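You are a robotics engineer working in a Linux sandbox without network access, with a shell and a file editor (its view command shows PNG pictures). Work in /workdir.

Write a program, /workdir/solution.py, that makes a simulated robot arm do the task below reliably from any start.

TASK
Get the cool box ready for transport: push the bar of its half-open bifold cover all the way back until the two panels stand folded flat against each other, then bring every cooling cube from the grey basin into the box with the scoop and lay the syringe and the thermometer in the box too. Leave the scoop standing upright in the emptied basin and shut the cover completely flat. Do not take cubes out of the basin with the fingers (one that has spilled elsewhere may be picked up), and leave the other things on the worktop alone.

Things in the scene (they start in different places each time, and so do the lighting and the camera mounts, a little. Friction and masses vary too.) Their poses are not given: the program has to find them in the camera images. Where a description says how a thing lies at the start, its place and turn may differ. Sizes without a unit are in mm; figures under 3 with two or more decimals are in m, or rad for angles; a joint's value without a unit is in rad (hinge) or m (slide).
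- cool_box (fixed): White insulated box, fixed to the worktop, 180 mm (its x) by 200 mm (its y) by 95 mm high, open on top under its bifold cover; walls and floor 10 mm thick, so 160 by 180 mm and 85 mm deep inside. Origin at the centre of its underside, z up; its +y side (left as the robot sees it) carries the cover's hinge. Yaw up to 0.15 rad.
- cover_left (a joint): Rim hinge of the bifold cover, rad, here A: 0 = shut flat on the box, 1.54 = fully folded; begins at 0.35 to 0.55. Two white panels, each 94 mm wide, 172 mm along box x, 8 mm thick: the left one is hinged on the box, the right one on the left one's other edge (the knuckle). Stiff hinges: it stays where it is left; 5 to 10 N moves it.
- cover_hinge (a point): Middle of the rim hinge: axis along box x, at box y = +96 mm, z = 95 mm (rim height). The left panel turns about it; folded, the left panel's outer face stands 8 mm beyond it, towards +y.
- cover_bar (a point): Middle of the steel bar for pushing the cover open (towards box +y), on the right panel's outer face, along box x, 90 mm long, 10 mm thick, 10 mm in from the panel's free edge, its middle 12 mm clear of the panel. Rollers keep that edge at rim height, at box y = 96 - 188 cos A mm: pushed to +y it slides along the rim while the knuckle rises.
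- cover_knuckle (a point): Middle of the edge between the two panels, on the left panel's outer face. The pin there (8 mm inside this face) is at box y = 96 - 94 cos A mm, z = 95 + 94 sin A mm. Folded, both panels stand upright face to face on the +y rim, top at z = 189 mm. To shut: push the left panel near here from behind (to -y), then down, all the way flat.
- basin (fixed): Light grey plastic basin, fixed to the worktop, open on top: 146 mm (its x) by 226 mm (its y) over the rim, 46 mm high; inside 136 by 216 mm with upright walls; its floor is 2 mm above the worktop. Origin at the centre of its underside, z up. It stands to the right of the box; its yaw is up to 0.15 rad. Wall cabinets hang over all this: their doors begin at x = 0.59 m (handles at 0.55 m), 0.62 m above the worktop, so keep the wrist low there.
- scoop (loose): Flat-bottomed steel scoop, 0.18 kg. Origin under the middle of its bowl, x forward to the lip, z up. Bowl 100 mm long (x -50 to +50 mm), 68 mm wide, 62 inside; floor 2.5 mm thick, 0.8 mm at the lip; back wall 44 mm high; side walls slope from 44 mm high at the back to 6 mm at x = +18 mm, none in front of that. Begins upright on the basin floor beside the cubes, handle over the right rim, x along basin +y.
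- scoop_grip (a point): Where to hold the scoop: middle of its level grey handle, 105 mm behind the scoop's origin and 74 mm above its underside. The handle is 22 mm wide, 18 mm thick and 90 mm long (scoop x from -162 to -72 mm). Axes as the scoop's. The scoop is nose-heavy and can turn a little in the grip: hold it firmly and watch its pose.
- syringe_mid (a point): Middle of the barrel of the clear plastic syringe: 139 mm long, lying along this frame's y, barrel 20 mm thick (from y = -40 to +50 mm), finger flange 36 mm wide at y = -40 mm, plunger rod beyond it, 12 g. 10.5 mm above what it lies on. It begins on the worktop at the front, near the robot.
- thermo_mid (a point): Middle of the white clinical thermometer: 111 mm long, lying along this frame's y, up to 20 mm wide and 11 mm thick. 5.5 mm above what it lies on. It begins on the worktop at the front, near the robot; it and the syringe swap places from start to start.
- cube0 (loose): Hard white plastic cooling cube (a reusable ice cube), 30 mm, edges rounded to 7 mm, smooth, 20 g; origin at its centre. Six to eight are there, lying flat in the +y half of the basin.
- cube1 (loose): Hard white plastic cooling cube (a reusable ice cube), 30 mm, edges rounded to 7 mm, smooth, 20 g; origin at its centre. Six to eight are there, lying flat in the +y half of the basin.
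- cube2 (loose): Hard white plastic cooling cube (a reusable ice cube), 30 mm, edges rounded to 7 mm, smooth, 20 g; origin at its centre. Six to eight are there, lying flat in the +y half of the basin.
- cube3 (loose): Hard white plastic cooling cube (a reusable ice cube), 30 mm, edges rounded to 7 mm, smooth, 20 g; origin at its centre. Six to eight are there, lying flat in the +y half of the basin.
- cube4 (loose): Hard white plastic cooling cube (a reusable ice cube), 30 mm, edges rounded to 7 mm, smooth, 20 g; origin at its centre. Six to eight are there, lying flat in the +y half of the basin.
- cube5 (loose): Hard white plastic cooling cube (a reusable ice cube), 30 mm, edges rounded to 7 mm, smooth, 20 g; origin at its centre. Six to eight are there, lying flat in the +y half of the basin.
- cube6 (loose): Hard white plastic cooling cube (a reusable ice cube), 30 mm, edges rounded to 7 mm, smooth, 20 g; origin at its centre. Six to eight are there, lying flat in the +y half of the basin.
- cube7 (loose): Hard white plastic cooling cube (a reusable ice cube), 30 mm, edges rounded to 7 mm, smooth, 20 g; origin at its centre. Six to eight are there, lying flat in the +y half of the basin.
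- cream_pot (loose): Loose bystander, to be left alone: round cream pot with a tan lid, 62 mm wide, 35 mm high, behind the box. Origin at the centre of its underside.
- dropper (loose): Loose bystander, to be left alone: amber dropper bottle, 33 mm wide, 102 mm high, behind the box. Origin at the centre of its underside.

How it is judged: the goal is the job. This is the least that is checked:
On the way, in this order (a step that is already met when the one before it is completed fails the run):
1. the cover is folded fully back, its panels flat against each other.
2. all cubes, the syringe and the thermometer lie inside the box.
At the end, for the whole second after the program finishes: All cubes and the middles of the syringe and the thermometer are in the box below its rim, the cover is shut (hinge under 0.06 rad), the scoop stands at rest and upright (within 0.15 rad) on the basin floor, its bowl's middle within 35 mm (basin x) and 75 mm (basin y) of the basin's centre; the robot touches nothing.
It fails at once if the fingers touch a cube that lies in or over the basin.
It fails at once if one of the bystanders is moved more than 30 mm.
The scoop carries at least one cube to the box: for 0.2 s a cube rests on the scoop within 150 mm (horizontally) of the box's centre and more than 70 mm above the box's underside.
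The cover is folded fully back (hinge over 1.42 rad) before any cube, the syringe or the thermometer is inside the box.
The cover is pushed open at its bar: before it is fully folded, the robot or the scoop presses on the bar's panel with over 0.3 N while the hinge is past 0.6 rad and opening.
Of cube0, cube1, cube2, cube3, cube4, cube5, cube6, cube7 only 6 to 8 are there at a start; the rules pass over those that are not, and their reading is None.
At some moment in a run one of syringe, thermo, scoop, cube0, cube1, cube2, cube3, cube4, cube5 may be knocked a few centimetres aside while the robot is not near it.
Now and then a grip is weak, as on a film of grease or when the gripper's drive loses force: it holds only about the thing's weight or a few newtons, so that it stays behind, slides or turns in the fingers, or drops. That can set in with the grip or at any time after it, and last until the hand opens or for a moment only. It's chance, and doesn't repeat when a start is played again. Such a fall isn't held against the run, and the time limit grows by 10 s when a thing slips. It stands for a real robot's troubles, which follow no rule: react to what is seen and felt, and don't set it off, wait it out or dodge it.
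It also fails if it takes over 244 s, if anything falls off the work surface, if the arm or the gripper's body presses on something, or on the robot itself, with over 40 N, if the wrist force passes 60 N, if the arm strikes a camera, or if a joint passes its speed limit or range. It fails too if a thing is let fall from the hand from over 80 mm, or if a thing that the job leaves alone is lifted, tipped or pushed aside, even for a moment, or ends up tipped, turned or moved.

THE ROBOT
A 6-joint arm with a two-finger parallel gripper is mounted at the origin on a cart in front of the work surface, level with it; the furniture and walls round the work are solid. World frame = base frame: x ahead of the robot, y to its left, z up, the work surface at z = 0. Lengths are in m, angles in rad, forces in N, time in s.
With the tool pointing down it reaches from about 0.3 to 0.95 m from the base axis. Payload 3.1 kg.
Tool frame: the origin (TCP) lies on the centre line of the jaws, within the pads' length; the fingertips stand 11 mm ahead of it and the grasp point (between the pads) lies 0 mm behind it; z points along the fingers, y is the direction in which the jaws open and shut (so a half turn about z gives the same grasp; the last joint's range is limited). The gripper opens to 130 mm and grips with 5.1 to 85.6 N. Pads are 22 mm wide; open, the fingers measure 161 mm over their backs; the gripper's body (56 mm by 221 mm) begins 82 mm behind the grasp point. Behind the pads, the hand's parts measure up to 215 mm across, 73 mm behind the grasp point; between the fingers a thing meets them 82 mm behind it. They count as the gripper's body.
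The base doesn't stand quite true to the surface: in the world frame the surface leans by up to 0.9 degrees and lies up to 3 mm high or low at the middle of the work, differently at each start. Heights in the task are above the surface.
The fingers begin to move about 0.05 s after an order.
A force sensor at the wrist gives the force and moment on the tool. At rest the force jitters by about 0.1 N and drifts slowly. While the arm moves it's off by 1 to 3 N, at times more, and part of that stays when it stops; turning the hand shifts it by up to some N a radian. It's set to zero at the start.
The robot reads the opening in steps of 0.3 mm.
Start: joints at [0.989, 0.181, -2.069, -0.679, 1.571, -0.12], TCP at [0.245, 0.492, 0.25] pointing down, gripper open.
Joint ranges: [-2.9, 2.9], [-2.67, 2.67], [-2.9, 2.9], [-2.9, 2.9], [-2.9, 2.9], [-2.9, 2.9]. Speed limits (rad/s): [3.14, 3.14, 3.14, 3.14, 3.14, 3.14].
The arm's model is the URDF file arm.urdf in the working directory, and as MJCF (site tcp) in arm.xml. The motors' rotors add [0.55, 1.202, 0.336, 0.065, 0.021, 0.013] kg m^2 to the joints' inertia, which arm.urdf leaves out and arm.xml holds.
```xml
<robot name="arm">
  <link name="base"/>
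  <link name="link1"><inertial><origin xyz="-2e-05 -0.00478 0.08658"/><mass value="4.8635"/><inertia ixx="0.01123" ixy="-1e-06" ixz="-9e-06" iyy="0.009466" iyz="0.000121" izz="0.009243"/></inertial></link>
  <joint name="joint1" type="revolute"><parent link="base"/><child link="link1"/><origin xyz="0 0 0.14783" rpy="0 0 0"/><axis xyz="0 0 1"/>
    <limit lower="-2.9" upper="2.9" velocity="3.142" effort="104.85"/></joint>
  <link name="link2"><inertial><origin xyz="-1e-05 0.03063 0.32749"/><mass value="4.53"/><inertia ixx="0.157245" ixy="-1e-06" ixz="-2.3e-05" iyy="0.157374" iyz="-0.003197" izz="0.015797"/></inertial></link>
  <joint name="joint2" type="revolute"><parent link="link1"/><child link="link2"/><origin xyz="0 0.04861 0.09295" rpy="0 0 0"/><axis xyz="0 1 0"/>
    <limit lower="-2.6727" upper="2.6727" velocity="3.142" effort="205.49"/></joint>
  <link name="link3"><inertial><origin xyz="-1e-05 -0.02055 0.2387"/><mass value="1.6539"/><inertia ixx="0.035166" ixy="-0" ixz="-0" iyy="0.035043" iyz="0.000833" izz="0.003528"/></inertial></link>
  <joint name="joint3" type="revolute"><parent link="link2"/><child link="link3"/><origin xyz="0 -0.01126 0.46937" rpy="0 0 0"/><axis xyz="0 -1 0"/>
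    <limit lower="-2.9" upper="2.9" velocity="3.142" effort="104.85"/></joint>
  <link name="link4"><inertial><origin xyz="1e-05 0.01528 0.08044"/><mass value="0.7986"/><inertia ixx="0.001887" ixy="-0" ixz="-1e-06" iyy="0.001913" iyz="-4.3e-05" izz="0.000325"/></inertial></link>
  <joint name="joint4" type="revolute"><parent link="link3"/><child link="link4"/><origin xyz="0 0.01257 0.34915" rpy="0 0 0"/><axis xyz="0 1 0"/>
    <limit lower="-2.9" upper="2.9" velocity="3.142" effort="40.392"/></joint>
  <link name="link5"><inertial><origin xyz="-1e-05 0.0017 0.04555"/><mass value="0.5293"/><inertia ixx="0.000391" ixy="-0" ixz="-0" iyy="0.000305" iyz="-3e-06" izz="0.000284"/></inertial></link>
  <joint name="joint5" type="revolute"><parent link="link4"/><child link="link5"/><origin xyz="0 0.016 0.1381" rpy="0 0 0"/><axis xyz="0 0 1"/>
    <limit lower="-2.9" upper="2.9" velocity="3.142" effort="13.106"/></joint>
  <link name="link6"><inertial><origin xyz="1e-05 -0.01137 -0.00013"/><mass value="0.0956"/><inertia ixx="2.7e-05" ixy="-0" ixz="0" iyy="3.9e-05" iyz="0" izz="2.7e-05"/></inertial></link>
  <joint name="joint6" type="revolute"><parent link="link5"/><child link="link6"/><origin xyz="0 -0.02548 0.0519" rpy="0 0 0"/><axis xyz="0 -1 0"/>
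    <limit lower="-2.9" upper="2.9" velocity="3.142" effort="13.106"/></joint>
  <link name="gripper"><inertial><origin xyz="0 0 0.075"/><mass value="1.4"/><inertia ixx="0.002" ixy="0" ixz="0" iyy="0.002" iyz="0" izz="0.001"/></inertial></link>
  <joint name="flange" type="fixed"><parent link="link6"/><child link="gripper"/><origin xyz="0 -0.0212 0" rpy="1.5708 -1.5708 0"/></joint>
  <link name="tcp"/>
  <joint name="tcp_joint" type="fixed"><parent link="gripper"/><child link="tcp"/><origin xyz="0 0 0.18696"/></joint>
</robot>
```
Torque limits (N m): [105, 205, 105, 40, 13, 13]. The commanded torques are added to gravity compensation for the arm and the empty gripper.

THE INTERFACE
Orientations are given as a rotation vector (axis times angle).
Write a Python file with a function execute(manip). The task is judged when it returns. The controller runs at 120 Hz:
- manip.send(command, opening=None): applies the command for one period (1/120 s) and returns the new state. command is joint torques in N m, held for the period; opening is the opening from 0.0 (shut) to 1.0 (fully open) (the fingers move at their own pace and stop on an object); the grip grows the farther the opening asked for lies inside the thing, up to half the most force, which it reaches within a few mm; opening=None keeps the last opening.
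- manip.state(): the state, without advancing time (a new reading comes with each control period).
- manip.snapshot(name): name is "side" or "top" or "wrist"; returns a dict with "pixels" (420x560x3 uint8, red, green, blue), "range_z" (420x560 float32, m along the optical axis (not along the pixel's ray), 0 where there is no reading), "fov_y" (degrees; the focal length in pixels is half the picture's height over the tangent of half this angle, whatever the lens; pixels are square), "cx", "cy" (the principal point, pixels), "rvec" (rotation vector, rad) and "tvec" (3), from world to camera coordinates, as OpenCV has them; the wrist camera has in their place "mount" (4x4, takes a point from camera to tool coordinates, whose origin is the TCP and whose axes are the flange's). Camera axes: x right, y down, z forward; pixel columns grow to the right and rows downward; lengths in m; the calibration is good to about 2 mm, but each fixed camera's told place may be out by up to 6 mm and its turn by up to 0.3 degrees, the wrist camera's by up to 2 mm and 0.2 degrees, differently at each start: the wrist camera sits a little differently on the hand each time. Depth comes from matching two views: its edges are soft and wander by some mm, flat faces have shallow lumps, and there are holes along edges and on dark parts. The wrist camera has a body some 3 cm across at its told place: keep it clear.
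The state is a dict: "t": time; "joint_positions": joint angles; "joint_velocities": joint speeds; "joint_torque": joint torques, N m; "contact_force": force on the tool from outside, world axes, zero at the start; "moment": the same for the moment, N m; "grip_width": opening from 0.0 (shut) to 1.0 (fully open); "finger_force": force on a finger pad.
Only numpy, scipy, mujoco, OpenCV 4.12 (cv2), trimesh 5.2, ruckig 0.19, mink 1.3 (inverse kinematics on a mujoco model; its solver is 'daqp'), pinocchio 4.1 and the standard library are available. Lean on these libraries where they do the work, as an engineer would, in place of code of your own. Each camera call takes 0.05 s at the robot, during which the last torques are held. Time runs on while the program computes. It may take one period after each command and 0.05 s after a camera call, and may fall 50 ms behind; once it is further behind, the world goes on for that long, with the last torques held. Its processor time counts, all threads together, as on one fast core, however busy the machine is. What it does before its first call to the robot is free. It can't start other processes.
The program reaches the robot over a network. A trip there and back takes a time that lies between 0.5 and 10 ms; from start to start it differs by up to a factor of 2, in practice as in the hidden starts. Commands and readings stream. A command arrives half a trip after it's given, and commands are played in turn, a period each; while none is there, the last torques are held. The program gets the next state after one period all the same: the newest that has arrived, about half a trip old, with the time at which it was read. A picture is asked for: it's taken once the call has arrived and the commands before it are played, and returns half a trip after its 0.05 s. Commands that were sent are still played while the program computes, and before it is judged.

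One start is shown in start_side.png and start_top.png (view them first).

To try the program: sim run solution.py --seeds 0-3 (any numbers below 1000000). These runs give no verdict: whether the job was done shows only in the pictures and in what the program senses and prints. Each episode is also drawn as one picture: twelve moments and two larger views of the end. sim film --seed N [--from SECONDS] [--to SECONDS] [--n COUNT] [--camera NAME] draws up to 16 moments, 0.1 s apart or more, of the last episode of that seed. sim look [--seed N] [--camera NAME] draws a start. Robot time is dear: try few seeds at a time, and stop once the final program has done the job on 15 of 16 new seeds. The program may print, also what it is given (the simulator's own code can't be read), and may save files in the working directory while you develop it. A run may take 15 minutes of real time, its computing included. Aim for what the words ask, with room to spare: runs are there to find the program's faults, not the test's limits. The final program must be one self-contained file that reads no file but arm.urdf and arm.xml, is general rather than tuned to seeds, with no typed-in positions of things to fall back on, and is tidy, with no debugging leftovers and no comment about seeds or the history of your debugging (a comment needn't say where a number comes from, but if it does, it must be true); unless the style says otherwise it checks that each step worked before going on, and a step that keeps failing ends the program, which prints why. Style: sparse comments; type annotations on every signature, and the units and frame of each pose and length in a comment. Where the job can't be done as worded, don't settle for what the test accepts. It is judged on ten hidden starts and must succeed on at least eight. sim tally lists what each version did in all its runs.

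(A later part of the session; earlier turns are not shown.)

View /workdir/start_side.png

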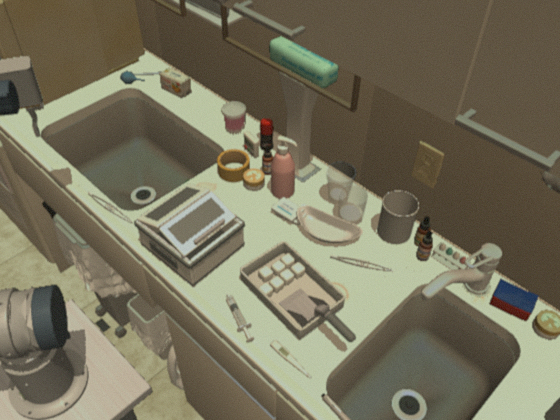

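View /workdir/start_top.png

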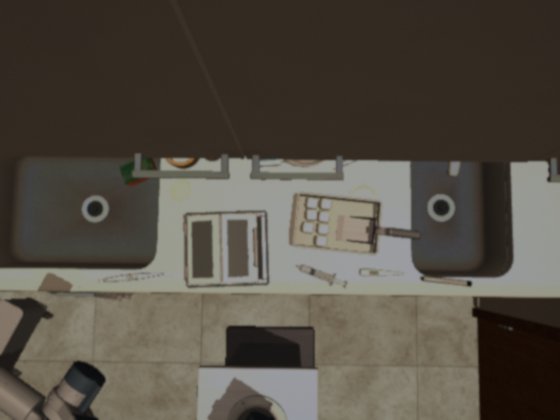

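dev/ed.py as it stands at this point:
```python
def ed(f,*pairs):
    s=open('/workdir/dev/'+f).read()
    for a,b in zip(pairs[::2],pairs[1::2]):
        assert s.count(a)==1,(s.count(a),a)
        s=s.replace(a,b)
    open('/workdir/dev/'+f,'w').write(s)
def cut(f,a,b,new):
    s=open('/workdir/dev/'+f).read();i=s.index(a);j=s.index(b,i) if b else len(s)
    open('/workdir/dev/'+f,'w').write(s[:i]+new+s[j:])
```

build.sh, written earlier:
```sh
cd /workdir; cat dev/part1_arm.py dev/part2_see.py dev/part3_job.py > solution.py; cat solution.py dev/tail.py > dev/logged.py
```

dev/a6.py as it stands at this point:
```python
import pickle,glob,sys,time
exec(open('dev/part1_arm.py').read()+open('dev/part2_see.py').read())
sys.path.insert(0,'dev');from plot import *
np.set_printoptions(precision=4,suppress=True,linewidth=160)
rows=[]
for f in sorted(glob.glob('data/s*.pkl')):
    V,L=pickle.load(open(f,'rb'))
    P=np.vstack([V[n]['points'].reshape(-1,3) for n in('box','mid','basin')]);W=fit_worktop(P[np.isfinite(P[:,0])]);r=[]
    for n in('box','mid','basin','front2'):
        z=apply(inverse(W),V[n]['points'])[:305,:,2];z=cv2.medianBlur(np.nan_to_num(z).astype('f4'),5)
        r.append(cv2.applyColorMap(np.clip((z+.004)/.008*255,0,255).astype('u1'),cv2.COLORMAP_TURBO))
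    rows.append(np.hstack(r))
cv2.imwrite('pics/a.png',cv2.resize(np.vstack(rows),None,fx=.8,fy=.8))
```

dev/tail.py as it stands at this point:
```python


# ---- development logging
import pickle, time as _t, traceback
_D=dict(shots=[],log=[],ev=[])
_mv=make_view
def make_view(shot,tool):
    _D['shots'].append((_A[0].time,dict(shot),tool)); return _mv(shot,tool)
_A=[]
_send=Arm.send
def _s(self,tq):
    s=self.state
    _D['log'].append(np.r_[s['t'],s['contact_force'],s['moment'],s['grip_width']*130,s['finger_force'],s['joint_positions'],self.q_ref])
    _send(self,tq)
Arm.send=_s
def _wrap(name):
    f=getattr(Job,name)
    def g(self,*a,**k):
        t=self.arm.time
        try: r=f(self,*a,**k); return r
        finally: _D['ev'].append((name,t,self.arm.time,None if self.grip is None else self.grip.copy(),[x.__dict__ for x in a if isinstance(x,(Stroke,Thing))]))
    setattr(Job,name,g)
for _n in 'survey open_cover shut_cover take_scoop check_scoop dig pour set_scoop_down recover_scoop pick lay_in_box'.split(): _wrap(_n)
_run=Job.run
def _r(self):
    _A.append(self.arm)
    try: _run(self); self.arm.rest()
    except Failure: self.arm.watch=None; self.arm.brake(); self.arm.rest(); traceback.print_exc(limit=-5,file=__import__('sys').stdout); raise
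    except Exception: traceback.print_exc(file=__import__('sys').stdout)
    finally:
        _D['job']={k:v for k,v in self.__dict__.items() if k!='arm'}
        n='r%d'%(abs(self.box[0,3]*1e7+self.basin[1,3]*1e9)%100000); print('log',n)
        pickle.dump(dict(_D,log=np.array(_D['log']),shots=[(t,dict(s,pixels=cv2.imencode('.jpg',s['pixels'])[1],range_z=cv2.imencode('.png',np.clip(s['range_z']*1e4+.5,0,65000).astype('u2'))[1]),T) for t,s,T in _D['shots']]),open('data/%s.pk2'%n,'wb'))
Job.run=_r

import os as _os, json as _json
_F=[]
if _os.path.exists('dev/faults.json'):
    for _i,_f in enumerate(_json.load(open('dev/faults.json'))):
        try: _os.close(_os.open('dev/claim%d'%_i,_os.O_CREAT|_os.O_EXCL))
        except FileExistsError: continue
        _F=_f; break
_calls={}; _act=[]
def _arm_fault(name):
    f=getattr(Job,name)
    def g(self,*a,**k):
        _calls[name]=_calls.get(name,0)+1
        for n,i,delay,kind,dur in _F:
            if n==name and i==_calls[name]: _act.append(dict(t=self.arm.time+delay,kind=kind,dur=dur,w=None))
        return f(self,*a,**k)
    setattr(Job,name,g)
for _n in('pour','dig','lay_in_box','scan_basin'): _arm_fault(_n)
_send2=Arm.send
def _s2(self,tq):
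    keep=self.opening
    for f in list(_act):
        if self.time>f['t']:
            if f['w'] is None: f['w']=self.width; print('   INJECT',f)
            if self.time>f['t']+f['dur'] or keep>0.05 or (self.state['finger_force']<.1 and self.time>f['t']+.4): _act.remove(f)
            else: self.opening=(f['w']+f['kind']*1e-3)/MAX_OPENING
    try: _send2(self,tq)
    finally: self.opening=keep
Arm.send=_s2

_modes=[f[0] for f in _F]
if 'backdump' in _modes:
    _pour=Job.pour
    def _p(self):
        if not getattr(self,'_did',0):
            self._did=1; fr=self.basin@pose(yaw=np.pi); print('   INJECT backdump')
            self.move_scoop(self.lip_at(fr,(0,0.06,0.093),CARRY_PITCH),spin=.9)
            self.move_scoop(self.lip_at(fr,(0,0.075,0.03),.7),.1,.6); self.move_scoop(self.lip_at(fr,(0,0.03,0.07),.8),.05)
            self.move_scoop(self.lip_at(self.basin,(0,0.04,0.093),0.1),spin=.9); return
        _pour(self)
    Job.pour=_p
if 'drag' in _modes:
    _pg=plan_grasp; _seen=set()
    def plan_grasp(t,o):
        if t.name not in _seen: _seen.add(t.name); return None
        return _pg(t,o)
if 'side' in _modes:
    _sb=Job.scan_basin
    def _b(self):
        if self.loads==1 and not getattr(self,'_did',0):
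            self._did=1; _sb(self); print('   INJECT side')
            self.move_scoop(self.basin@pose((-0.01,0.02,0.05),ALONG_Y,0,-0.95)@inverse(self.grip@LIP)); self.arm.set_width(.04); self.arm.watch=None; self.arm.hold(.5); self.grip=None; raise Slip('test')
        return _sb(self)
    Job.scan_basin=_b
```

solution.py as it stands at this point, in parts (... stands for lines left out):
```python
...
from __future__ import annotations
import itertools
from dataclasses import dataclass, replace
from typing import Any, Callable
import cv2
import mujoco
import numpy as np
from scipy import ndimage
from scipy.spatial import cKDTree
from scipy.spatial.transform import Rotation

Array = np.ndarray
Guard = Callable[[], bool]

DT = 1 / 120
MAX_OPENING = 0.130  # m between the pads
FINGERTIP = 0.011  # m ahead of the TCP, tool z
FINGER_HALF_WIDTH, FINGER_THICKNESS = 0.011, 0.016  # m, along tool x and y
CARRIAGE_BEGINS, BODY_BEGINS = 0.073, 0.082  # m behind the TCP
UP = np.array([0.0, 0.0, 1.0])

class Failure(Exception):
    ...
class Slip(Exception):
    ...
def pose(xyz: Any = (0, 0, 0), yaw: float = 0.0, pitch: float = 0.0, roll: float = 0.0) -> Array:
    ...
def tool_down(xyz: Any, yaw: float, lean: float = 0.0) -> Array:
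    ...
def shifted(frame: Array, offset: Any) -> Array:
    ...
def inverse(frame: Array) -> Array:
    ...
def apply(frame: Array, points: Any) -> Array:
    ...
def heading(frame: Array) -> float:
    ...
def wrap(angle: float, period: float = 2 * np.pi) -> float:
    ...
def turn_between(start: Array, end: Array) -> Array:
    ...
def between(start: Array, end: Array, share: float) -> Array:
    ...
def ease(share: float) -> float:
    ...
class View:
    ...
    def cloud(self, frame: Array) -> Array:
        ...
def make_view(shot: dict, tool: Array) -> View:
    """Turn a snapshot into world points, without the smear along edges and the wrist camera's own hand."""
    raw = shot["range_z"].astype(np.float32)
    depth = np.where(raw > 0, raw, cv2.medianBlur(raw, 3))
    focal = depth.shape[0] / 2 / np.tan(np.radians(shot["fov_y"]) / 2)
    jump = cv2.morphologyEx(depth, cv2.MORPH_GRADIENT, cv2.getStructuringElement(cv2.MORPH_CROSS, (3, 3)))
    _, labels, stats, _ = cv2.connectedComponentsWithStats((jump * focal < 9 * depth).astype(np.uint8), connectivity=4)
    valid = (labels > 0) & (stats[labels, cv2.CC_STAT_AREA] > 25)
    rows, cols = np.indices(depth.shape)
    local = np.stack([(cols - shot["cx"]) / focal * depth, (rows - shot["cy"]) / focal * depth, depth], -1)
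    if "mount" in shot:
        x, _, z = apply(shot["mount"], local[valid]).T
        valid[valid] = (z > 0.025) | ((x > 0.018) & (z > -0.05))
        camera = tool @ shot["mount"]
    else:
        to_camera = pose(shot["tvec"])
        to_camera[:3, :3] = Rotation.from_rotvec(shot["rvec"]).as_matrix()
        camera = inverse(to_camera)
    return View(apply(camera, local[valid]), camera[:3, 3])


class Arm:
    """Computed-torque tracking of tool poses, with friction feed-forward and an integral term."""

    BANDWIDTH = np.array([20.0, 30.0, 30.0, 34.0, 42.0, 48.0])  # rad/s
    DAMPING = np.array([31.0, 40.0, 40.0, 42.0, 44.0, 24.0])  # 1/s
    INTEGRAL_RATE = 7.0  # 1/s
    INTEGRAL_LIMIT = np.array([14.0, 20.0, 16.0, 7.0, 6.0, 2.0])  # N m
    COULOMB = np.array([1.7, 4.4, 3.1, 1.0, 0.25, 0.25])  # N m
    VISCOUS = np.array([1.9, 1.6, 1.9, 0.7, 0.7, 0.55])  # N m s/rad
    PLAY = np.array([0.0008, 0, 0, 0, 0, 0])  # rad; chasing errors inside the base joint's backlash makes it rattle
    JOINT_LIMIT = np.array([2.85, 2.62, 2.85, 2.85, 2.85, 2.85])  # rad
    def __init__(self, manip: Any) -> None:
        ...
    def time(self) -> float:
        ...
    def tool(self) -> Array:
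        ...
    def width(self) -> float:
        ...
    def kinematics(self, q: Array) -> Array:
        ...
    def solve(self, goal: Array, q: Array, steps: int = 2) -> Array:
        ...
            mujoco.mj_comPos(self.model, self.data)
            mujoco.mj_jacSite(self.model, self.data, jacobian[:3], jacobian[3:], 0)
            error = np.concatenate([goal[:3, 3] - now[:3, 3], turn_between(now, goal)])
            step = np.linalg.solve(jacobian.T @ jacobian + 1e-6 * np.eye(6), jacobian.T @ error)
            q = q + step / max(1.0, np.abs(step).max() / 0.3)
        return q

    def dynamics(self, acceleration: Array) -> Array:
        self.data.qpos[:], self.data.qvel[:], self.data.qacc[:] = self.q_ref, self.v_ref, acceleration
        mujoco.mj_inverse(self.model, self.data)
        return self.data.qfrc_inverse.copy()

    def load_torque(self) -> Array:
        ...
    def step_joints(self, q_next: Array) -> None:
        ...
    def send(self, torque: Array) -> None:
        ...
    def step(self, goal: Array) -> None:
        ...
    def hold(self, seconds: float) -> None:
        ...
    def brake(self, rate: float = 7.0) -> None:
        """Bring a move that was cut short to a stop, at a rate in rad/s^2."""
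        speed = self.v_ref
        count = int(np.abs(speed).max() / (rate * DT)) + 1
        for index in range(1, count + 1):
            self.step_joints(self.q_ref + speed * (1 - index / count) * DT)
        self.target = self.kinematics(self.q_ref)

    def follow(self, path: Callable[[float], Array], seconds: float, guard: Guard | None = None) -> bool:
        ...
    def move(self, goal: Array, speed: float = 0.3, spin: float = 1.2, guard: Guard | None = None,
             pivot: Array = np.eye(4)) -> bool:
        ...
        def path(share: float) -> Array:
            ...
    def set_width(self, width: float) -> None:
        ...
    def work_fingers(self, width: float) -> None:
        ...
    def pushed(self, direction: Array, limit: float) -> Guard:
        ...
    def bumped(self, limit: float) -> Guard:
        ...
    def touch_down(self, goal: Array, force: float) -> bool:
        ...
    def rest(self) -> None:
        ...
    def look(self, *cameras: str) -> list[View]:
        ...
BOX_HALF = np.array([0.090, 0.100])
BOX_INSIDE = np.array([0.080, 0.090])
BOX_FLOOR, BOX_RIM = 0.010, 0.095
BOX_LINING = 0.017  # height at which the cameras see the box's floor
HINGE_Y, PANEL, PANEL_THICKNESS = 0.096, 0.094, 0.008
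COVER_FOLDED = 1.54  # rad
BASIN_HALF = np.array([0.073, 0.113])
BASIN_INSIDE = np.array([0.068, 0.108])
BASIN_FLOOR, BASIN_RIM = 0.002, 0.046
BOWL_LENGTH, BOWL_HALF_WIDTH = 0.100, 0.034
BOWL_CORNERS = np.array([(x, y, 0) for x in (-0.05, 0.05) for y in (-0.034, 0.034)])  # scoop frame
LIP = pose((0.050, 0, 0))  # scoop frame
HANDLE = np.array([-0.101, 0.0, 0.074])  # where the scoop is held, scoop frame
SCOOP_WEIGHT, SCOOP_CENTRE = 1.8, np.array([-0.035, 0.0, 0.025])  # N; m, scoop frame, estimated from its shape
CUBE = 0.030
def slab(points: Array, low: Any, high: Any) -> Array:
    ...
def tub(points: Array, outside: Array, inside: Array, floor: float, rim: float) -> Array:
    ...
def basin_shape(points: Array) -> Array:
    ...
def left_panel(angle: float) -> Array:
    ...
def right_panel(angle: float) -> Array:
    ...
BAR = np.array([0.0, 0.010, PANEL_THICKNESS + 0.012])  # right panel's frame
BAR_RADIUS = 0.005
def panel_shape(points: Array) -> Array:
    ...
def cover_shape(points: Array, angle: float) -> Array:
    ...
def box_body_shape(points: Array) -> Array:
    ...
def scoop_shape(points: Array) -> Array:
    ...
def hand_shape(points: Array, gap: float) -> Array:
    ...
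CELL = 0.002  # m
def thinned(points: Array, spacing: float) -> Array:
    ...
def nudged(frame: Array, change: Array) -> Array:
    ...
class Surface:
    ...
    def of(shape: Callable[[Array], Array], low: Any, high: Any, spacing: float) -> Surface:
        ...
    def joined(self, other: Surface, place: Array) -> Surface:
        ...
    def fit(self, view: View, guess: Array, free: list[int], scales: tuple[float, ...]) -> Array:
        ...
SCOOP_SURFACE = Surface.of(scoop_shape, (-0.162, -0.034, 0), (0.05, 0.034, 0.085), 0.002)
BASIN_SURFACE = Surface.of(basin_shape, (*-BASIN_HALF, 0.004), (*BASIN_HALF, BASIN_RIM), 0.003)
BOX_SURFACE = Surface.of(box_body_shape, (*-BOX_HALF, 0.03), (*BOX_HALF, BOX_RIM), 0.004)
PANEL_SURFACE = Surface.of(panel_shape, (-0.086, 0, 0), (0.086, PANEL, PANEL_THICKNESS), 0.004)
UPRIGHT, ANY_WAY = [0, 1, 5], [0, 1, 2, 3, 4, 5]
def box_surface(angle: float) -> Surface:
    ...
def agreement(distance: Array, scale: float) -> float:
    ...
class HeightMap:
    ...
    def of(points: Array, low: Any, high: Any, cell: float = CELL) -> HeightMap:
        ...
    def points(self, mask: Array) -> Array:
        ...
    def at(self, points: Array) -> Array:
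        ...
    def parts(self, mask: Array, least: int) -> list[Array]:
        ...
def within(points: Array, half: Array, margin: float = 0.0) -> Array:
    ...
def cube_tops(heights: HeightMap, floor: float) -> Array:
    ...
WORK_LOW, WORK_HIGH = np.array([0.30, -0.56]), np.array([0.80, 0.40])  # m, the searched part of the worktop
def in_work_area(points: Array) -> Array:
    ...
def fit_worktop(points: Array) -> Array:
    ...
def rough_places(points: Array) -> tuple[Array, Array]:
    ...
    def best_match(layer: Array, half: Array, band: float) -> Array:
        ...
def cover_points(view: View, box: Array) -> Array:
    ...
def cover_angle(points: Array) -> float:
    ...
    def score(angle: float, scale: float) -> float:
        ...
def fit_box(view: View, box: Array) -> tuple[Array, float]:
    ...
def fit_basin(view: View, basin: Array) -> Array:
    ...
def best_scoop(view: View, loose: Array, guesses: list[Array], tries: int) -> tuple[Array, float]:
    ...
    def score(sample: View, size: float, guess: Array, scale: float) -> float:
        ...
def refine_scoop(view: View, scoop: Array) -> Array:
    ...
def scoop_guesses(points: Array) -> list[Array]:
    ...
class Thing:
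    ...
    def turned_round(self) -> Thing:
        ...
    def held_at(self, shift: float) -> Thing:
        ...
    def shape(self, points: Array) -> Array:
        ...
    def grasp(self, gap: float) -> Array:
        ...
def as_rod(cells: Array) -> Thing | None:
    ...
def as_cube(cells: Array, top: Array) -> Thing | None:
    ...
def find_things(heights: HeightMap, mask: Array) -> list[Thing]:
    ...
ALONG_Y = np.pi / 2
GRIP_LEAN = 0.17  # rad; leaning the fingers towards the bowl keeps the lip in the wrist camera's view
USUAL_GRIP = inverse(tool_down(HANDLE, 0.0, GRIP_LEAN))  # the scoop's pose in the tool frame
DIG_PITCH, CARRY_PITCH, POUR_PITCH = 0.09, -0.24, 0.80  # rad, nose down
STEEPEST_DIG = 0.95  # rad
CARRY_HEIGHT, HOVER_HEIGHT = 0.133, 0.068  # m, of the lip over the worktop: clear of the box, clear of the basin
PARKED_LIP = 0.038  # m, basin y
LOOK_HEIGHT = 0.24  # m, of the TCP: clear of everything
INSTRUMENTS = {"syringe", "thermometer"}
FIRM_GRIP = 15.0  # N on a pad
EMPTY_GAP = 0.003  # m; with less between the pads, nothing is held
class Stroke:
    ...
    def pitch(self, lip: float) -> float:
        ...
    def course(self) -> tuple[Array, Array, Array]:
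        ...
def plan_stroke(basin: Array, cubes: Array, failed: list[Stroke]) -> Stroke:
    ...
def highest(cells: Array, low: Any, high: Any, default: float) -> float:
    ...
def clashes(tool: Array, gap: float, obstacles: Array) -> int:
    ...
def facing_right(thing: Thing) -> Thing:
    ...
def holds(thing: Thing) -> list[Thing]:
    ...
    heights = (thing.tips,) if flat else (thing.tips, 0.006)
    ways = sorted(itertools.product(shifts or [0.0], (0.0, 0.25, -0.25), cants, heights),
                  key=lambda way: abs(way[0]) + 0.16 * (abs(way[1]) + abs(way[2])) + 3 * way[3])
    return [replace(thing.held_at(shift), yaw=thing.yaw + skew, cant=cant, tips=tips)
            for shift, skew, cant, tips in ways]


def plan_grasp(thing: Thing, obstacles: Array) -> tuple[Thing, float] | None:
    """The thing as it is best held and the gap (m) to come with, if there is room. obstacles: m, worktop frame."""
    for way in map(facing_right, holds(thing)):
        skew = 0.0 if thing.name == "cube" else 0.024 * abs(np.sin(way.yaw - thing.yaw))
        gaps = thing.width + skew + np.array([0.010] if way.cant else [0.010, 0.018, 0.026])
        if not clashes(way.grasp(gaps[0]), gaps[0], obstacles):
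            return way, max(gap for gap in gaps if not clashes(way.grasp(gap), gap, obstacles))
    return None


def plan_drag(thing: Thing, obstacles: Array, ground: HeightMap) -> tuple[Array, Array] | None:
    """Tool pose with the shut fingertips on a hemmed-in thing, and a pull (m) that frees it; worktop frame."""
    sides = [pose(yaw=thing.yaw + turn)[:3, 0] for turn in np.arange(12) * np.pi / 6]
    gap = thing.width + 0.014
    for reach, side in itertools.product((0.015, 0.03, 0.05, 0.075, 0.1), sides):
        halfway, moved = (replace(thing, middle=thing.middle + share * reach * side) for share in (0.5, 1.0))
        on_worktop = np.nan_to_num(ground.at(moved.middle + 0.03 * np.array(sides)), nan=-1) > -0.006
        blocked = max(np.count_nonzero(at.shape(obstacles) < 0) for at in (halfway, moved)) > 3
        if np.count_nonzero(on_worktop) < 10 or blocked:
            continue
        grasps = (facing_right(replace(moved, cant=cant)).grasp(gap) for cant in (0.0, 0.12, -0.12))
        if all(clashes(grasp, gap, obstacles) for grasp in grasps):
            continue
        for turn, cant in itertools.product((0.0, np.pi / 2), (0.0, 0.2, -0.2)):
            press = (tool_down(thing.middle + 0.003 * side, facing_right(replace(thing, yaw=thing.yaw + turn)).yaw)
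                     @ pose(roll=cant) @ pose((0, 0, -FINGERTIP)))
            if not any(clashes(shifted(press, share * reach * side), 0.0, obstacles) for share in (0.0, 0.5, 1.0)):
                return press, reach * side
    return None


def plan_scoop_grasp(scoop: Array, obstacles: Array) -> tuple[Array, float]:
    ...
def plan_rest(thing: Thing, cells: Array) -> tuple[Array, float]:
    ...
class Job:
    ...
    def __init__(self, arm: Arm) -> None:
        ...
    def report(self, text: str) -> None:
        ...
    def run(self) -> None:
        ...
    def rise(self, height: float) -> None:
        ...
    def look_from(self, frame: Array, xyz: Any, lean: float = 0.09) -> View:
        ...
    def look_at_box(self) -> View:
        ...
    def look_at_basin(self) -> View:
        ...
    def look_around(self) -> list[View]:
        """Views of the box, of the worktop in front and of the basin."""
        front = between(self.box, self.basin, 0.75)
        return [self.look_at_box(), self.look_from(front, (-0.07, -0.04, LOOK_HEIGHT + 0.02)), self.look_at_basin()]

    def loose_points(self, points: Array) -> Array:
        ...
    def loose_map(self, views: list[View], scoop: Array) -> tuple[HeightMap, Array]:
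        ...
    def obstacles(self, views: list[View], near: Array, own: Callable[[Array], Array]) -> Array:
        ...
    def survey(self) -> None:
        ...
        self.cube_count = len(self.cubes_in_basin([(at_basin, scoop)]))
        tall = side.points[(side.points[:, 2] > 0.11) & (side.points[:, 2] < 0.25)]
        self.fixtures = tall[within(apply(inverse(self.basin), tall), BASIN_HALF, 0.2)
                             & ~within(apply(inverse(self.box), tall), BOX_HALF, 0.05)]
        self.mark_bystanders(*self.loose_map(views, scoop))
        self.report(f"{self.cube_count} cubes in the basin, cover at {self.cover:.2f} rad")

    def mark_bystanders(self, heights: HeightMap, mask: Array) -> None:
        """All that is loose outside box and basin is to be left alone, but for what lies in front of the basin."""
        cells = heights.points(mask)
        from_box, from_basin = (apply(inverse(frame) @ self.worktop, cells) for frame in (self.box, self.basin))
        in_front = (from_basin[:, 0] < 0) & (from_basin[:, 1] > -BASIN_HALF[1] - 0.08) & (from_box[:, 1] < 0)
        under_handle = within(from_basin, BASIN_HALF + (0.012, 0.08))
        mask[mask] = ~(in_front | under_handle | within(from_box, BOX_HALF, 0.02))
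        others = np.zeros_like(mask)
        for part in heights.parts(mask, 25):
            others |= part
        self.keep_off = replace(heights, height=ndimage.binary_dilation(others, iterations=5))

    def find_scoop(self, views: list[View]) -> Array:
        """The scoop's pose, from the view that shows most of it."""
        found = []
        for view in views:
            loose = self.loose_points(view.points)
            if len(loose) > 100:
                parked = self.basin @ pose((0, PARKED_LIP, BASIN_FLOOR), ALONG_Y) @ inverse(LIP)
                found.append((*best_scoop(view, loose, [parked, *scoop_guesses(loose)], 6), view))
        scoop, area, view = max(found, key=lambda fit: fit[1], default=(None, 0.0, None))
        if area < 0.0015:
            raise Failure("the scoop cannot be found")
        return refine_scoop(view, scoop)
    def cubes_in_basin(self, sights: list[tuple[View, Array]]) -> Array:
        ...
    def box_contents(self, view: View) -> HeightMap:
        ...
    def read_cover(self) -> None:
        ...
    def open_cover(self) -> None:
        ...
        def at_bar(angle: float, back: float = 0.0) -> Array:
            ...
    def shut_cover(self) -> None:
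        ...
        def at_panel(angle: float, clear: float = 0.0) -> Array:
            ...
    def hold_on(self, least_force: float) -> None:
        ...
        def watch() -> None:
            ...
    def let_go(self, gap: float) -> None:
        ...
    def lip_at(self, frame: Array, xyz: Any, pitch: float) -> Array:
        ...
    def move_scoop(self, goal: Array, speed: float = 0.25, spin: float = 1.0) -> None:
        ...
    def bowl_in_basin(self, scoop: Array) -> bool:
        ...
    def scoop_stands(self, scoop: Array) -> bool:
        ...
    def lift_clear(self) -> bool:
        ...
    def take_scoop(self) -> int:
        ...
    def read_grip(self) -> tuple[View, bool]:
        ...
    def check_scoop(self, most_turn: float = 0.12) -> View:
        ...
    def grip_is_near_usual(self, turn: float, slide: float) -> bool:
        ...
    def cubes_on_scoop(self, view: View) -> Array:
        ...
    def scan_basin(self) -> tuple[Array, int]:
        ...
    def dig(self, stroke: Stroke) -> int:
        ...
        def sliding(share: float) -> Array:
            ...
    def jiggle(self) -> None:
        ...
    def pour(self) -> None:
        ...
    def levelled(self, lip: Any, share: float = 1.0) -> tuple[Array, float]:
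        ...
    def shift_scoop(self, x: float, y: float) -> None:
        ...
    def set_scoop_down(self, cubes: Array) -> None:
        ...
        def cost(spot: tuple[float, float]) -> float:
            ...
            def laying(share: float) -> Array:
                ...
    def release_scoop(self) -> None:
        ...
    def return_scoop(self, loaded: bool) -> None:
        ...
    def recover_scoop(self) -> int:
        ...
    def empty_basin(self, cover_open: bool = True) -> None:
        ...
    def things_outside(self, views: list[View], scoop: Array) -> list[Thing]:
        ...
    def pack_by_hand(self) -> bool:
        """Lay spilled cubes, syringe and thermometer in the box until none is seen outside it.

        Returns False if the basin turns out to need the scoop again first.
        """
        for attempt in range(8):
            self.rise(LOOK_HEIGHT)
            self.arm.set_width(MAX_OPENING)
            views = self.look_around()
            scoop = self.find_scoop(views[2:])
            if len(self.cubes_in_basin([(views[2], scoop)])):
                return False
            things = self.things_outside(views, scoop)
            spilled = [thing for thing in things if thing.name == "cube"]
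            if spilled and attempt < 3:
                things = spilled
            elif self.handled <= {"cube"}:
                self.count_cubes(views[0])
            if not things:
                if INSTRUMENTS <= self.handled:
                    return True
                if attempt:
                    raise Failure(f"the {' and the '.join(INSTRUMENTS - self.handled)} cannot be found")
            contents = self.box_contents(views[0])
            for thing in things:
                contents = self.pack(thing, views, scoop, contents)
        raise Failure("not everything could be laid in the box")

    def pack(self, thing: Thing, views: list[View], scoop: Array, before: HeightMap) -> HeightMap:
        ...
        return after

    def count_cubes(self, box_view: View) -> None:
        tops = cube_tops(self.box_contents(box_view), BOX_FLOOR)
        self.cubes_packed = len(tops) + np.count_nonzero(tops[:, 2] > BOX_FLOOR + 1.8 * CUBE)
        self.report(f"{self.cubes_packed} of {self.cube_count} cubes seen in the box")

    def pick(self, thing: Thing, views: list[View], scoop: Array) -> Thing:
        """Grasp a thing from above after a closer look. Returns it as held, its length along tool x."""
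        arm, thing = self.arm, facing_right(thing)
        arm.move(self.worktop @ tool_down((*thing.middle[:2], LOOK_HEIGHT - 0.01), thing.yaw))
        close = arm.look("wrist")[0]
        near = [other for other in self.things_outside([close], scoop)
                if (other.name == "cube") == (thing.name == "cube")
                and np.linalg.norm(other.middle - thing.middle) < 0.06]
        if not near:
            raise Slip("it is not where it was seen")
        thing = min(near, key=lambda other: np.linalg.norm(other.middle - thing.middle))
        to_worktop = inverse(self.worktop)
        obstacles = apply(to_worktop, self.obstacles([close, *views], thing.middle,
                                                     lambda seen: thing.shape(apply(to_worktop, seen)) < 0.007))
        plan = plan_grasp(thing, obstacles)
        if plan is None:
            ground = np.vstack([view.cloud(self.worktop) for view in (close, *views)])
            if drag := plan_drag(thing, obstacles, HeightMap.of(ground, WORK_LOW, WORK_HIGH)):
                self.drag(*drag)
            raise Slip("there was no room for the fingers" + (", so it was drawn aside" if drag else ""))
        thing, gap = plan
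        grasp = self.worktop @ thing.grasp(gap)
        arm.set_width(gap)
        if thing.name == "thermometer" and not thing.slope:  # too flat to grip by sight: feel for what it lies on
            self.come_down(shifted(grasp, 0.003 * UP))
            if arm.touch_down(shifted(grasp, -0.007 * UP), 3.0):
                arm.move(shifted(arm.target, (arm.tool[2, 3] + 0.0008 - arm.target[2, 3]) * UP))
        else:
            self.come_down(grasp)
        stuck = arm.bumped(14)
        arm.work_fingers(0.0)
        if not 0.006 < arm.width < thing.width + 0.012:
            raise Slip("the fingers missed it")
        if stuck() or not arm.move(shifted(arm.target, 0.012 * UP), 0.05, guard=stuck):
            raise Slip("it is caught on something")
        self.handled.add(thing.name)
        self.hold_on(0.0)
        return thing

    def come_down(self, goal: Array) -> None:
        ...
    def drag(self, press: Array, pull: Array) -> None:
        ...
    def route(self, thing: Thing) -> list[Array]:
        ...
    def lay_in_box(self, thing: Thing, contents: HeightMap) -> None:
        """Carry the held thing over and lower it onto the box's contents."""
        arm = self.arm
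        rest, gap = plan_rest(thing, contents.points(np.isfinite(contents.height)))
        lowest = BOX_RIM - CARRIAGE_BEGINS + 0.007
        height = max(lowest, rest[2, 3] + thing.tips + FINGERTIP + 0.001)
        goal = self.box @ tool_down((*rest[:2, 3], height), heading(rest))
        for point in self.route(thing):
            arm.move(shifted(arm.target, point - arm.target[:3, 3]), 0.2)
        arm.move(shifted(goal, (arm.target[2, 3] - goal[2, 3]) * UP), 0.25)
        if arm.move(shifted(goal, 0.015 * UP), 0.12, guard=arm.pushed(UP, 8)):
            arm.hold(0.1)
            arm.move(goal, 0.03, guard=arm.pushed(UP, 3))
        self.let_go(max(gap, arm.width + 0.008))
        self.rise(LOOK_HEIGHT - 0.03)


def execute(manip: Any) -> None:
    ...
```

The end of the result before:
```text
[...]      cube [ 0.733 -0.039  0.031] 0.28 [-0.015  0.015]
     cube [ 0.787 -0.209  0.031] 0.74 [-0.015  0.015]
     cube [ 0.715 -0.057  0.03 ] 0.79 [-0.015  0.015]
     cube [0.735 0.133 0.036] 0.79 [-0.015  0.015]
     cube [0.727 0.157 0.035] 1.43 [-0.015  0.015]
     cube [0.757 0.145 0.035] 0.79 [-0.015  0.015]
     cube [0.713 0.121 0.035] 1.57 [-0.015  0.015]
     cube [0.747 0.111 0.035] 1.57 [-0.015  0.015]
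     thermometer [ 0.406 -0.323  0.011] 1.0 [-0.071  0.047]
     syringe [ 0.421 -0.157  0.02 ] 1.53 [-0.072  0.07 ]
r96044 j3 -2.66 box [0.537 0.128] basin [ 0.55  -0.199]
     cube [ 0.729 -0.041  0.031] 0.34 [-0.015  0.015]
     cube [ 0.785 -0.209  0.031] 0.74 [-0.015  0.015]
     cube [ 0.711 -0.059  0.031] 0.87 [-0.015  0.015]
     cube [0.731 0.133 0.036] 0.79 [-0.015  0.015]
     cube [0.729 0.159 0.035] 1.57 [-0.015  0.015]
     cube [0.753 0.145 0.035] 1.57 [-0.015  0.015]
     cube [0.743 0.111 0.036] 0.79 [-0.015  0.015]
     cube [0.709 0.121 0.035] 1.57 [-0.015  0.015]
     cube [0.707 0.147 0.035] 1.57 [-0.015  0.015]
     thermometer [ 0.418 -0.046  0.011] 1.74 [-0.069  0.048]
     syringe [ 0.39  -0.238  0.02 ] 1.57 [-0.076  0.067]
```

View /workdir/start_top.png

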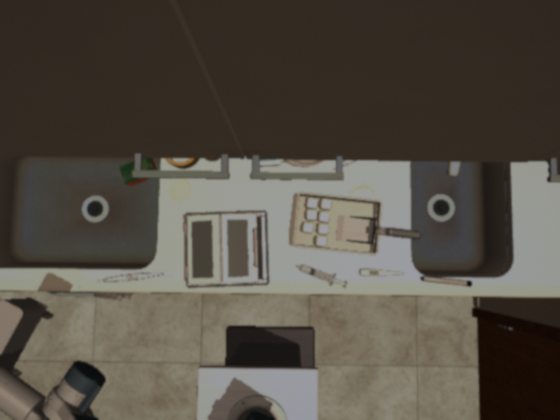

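```bash
cd /workdir/dev; python - <<'E'
from ed import *
ed('part1_arm.py',
'np.array([2.85, 2.62, 2.85, 2.85, 2.85, 2.85])','np.array([2.85, 2.62, 2.88, 2.85, 2.85, 2.85])',
'''    def dynamics(self''','''    def reaches(self, goal: Array) -> bool:
        """Whether the elbow folds far enough for a tool pose near the base, with room to spare."""
        unturned = goal @ pose(yaw=heading(goal) - heading(self.target))
        return bool(abs(self.solve(unturned, self.q_ref, 10)[2]) < self.JOINT_LIMIT[2] - 0.03)

    def dynamics(self''',
'''            self.step_joints(self.q_ref + speed * (1 - index / count) * DT)
''','''            q_next = self.q_ref + speed * (1 - index / count) * DT
            self.step_joints(np.clip(q_next, -self.JOINT_LIMIT, self.JOINT_LIMIT))
''',
'''Guard = Callable[[], bool]
''','''Guard = Callable[[], bool]
Reach = Callable[[Array], bool]
''')
ed('part3_job.py',
'def plan_grasp(thing: Thing, obstacles: Array)','def plan_grasp(thing: Thing, obstacles: Array, reaches: Reach)',
'''        if not clashes(way.grasp(gaps[0]), gaps[0], obstacles):
''','''        if not clashes(way.grasp(gaps[0]), gaps[0], obstacles) and reaches(way.grasp(gaps[0])):
''',
'def plan_drag(thing: Thing, obstacles: Array, ground: HeightMap)','def plan_drag(thing: Thing, obstacles: Array, ground: HeightMap, reaches: Reach)',
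'if all(clashes(grasp, gap, obstacles) for grasp in grasps):','if all(clashes(grasp, gap, obstacles) or not reaches(grasp) for grasp in grasps):',
'for turn, cant in itertools.product((0.0, np.pi / 2), (0.0, 0.2, -0.2)):','for cant, turn in itertools.product((0.0, 0.2, -0.2), (0.0, np.pi / 2)):',
'''            if not any(clashes(shifted(press, share * reach * side), 0.0, obstacles) for share in (0.0, 0.5, 1.0)):
''','''            way = (shifted(press, share * reach * side) for share in (0.0, 0.5, 1.0))
            if all(not clashes(tool, 0.0, obstacles) and reaches(tool) for tool in way):
''',
'''        """Views of the box, of the worktop in front and of the basin."""
        front = between(self.box, self.basin, 0.75)
        return [self.look_at_box(), self.look_from(front, (-0.07, -0.04, LOOK_HEIGHT + 0.02)), self.look_at_basin()]
''','''        """Views of the box, of the worktop in front, of the basin and of the worktop to its right."""
        front = between(self.box, self.basin, 0.75)
        return [self.look_at_box(), self.look_from(front, (-0.07, -0.04, LOOK_HEIGHT + 0.02)),
                self.look_at_basin(), self.look_from(self.basin, (-0.11, -0.21, LOOK_HEIGHT + 0.02))]
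''',
'scoop = self.find_scoop(views[2:])','scoop = self.find_scoop([views[2]])',
'plan_grasp(thing, obstacles)\n','plan_grasp(thing, obstacles, self.reaches)\n',
'HeightMap.of(ground, WORK_LOW, WORK_HIGH)):','HeightMap.of(ground, WORK_LOW, WORK_HIGH), self.reaches):',
'''    def pick(self''','''    def reaches(self, tool: Array) -> bool:
        """Whether the arm can take up a tool pose given in the worktop's frame."""
        return self.arm.reaches(self.worktop @ tool)

    def pick(self''',
'''        for point in self.route(thing):
            arm.move(shifted(arm.target, point - arm.target[:3, 3]), 0.2)
''','''        lifted, *onward = self.route(thing)
        arm.move(shifted(arm.target, lifted - arm.target[:3, 3]), 0.2)
        upright = arm.target @ pose(roll=-thing.cant)
        for point in onward:
            arm.move(shifted(upright, point - upright[:3, 3]), 0.2)
''')
cut('part3_job.py','    def mark_bystanders','        others = np.zeros_like','''    def mark_bystanders(self, heights: HeightMap, mask: Array) -> None:
        """All that is loose is to be left alone, but for the two instruments and what lies at box and basin."""
        cells = heights.points(mask)
        from_box, from_basin = (apply(inverse(frame) @ self.worktop, cells) for frame in (self.box, self.basin))
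        in_front = (from_basin[:, 0] < 0) & (from_basin[:, 1] > -BASIN_HALF[1] - 0.08) & (from_box[:, 1] < 0)
        ours = in_front | within(from_basin, BASIN_HALF + (0.012, 0.08)) | within(from_box, BOX_HALF, 0.02)
        front = apply(inverse(self.worktop) @ between(self.box, self.basin, 0.75), (-0.1, 0, 0))

        def remoteness(thing: Thing) -> float:
            """Way (m) from the front of the work, depth counted twice."""
            return float(np.abs(thing.middle - front) @ (2, 1, 0))

        things = sorted(find_things(heights, mask), key=remoteness)
        for name in INSTRUMENTS:
            nearest = next((thing for thing in things if thing.name == name), None)
            if nearest and remoteness(nearest) < 0.42:
                ours |= nearest.shape(cells) < 0.025
        mask[mask] = ~ours
''')
ed('tail.py','def plan_grasp(t,o):','def plan_grasp(t,o,r):','_pg(t,o)','_pg(t,o,r)')
E
cd ..; sh dev/build.sh; grep -n -A26 "def mark_byst" solution.py; grep -n "reach\b" solution.py | head -20;  sim run dev/logged.py --seeds 102,103,37,35
```

```text
1081:    def mark_bystanders(self, heights: HeightMap, mask: Array) -> None:
1082-        """All that is loose is to be left alone, but for the two instruments and what lies at box and basin."""
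1083-        cells = heights.points(mask)
1084-        from_box, from_basin = (apply(inverse(frame) @ self.worktop, cells) for frame in (self.box, self.basin))
1085-        in_front = (from_basin[:, 0] < 0) & (from_basin[:, 1] > -BASIN_HALF[1] - 0.08) & (from_box[:, 1] < 0)
1086-        ours = in_front | within(from_basin, BASIN_HALF + (0.012, 0.08)) | within(from_box, BOX_HALF, 0.02)
1087-        front = apply(inverse(self.worktop) @ between(self.box, self.basin, 0.75), (-0.1, 0, 0))
1088-
1089-        def remoteness(thing: Thing) -> float:
1090-            """Way (m) from the front of the work, depth counted twice."""
1091-            return float(np.abs(thing.middle - front) @ (2, 1, 0))
1092-
1093-        things = sorted(find_things(heights, mask), key=remoteness)
1094-        for name in INSTRUMENTS:
1095-            nearest = next((thing for thing in things if thing.name == name), None)
1096-            if nearest and remoteness(nearest) < 0.42:
1097-                ours |= nearest.shape(cells) < 0.025
1098-        mask[mask] = ~ours
1099-        others = np.zeros_like(mask)
1100-        for part in heights.parts(mask, 25):
1101-            others |= part
1102-        self.keep_off = replace(heights, height=ndimage.binary_dilation(others, iterations=5))
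1103-
1104-    def find_scoop(self, views: list[View]) -> Array:
1105-        """The scoop's pose, from the view that shows most of it."""
1106-        found = []
1107-        for view in views:
410:    reach = gap / 2 + FINGER_THICKNESS
411:    fingers = slab(points, (-FINGER_HALF_WIDTH, -reach, -0.08), (FINGER_HALF_WIDTH, reach, FINGERTIP))
818:    reach = BASIN_INSIDE[0] - BOWL_HALF_WIDTH - 0.002
822:        for lane in np.linspace(-reach, reach, 17):
897:    for reach, side in itertools.product((0.015, 0.03, 0.05, 0.075, 0.1), sides):
898:        halfway, moved = (replace(thing, middle=thing.middle + share * reach * side) for share in (0.5, 1.0))
909:            way = (shifted(press, share * reach * side) for share in (0.0, 0.5, 1.0))
911:                return press, reach * side
938:    reach = gap / 2 + FINGER_THICKNESS
948:                       bar_y - corners[:, 1].max(), BOX_INSIDE[0] - abs(x) - reach - 0.004,
949:                       BOX_INSIDE[1] + y - reach * skew - 0.014, bar_y - y - 0.11 * skew - 0.016)
959:        fingers = highest(local, (-FINGER_HALF_WIDTH - 0.002, -reach), (FINGER_HALF_WIDTH + 0.002, reach), BOX_FLOOR)
seed 102: ran (113.95 s, 2.68 s of it while the program computed)
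  peaks (forces smoothed over 0.04 s; joint_speed as a share of its limit): {'wrist_N': 16.64, 'joint_speed': 0.78}
  printed:
       6.0 s  8 cubes in the basin, cover at 0.48 rad
      15.1 s  cover pushed back to 1.54 rad
      19.9 s  scoop: the grip gave way
      35.3 s  scooped 4 of 8 cubes
      50.3 s  scooped 4 of 4 cubes
      67.5 s  8 of 8 cubes seen in the box
      81.8 s  thermometer laid in the box
      96.2 s  syringe laid in the box
     110.1 s  cover pushed shut to 0.01 rad
    log r56537
     112.2 s  done
seed 103: ran (123.36 s, 3.1 s of it while the program computed)
  peaks (forces smoothed over 0.04 s; joint_speed as a share of its limit): {'wrist_N': 17.06, 'joint_speed': 0.83}
  printed:
       6.2 s  8 cubes in the basin, cover at 0.52 rad
      15.0 s  cover pushed back to 1.53 rad
      29.3 s  scooped 4 of 8 cubes
      45.4 s  scooped 4 of 4 cubes
      61.2 s  8 of 8 cubes seen in the box
      70.0 s  thermometer: there was no room for the fingers, so it was drawn aside
      87.9 s  syringe laid in the box
     106.3 s  thermometer laid in the box
     119.8 s  cover pushed shut to 0.01 rad
    log r65731
     121.6 s  done
seed 37: ran (105.23 s, 2.77 s of it while the program computed)
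  peaks (forces smoothed over 0.04 s; joint_speed as a share of its limit): {'wrist_N': 17.24, 'joint_speed': 0.67}
  printed:
       5.8 s  6 cubes in the basin, cover at 0.41 rad
      14.6 s  cover pushed back to 1.53 rad
      28.6 s  scooped 4 of 6 cubes
      41.6 s  scooped 2 of 2 cubes
      57.2 s  6 of 6 cubes seen in the box
      73.8 s  thermometer laid in the box
      88.4 s  syringe laid in the box
     101.7 s  cover pushed shut to 0.01 rad
    log r58321
     103.5 s  done
seed 35: ran (117.3 s, 3.0 s of it while the program computed)
  peaks (forces smoothed over 0.04 s; joint_speed as a share of its limit): {'wrist_N': 17.66, 'joint_speed': 0.67}
  printed:
       6.3 s  7 cubes in the basin, cover at 0.37 rad
      15.1 s  cover pushed back to 1.54 rad
      20.8 s  scoop: the grip gave way
      41.8 s  scooped 4 of 7 cubes
      56.0 s  scooped 3 of 3 cubes
      71.9 s  7 of 7 cubes seen in the box
      87.9 s  thermometer laid in the box
     100.3 s  syringe laid in the box
     113.7 s  cover pushed shut to 0.01 rad
    log r8807
     115.5 s  done
seed 35 drawn, picture: /workdir/pics/film_37_35.png
seed 37 drawn, picture: /workdir/pics/film_37_37.png
seed 102 drawn, picture: /workdir/pics/film_37_102.png
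seed 103 drawn, picture: /workdir/pics/film_37_103.png
4 run
```

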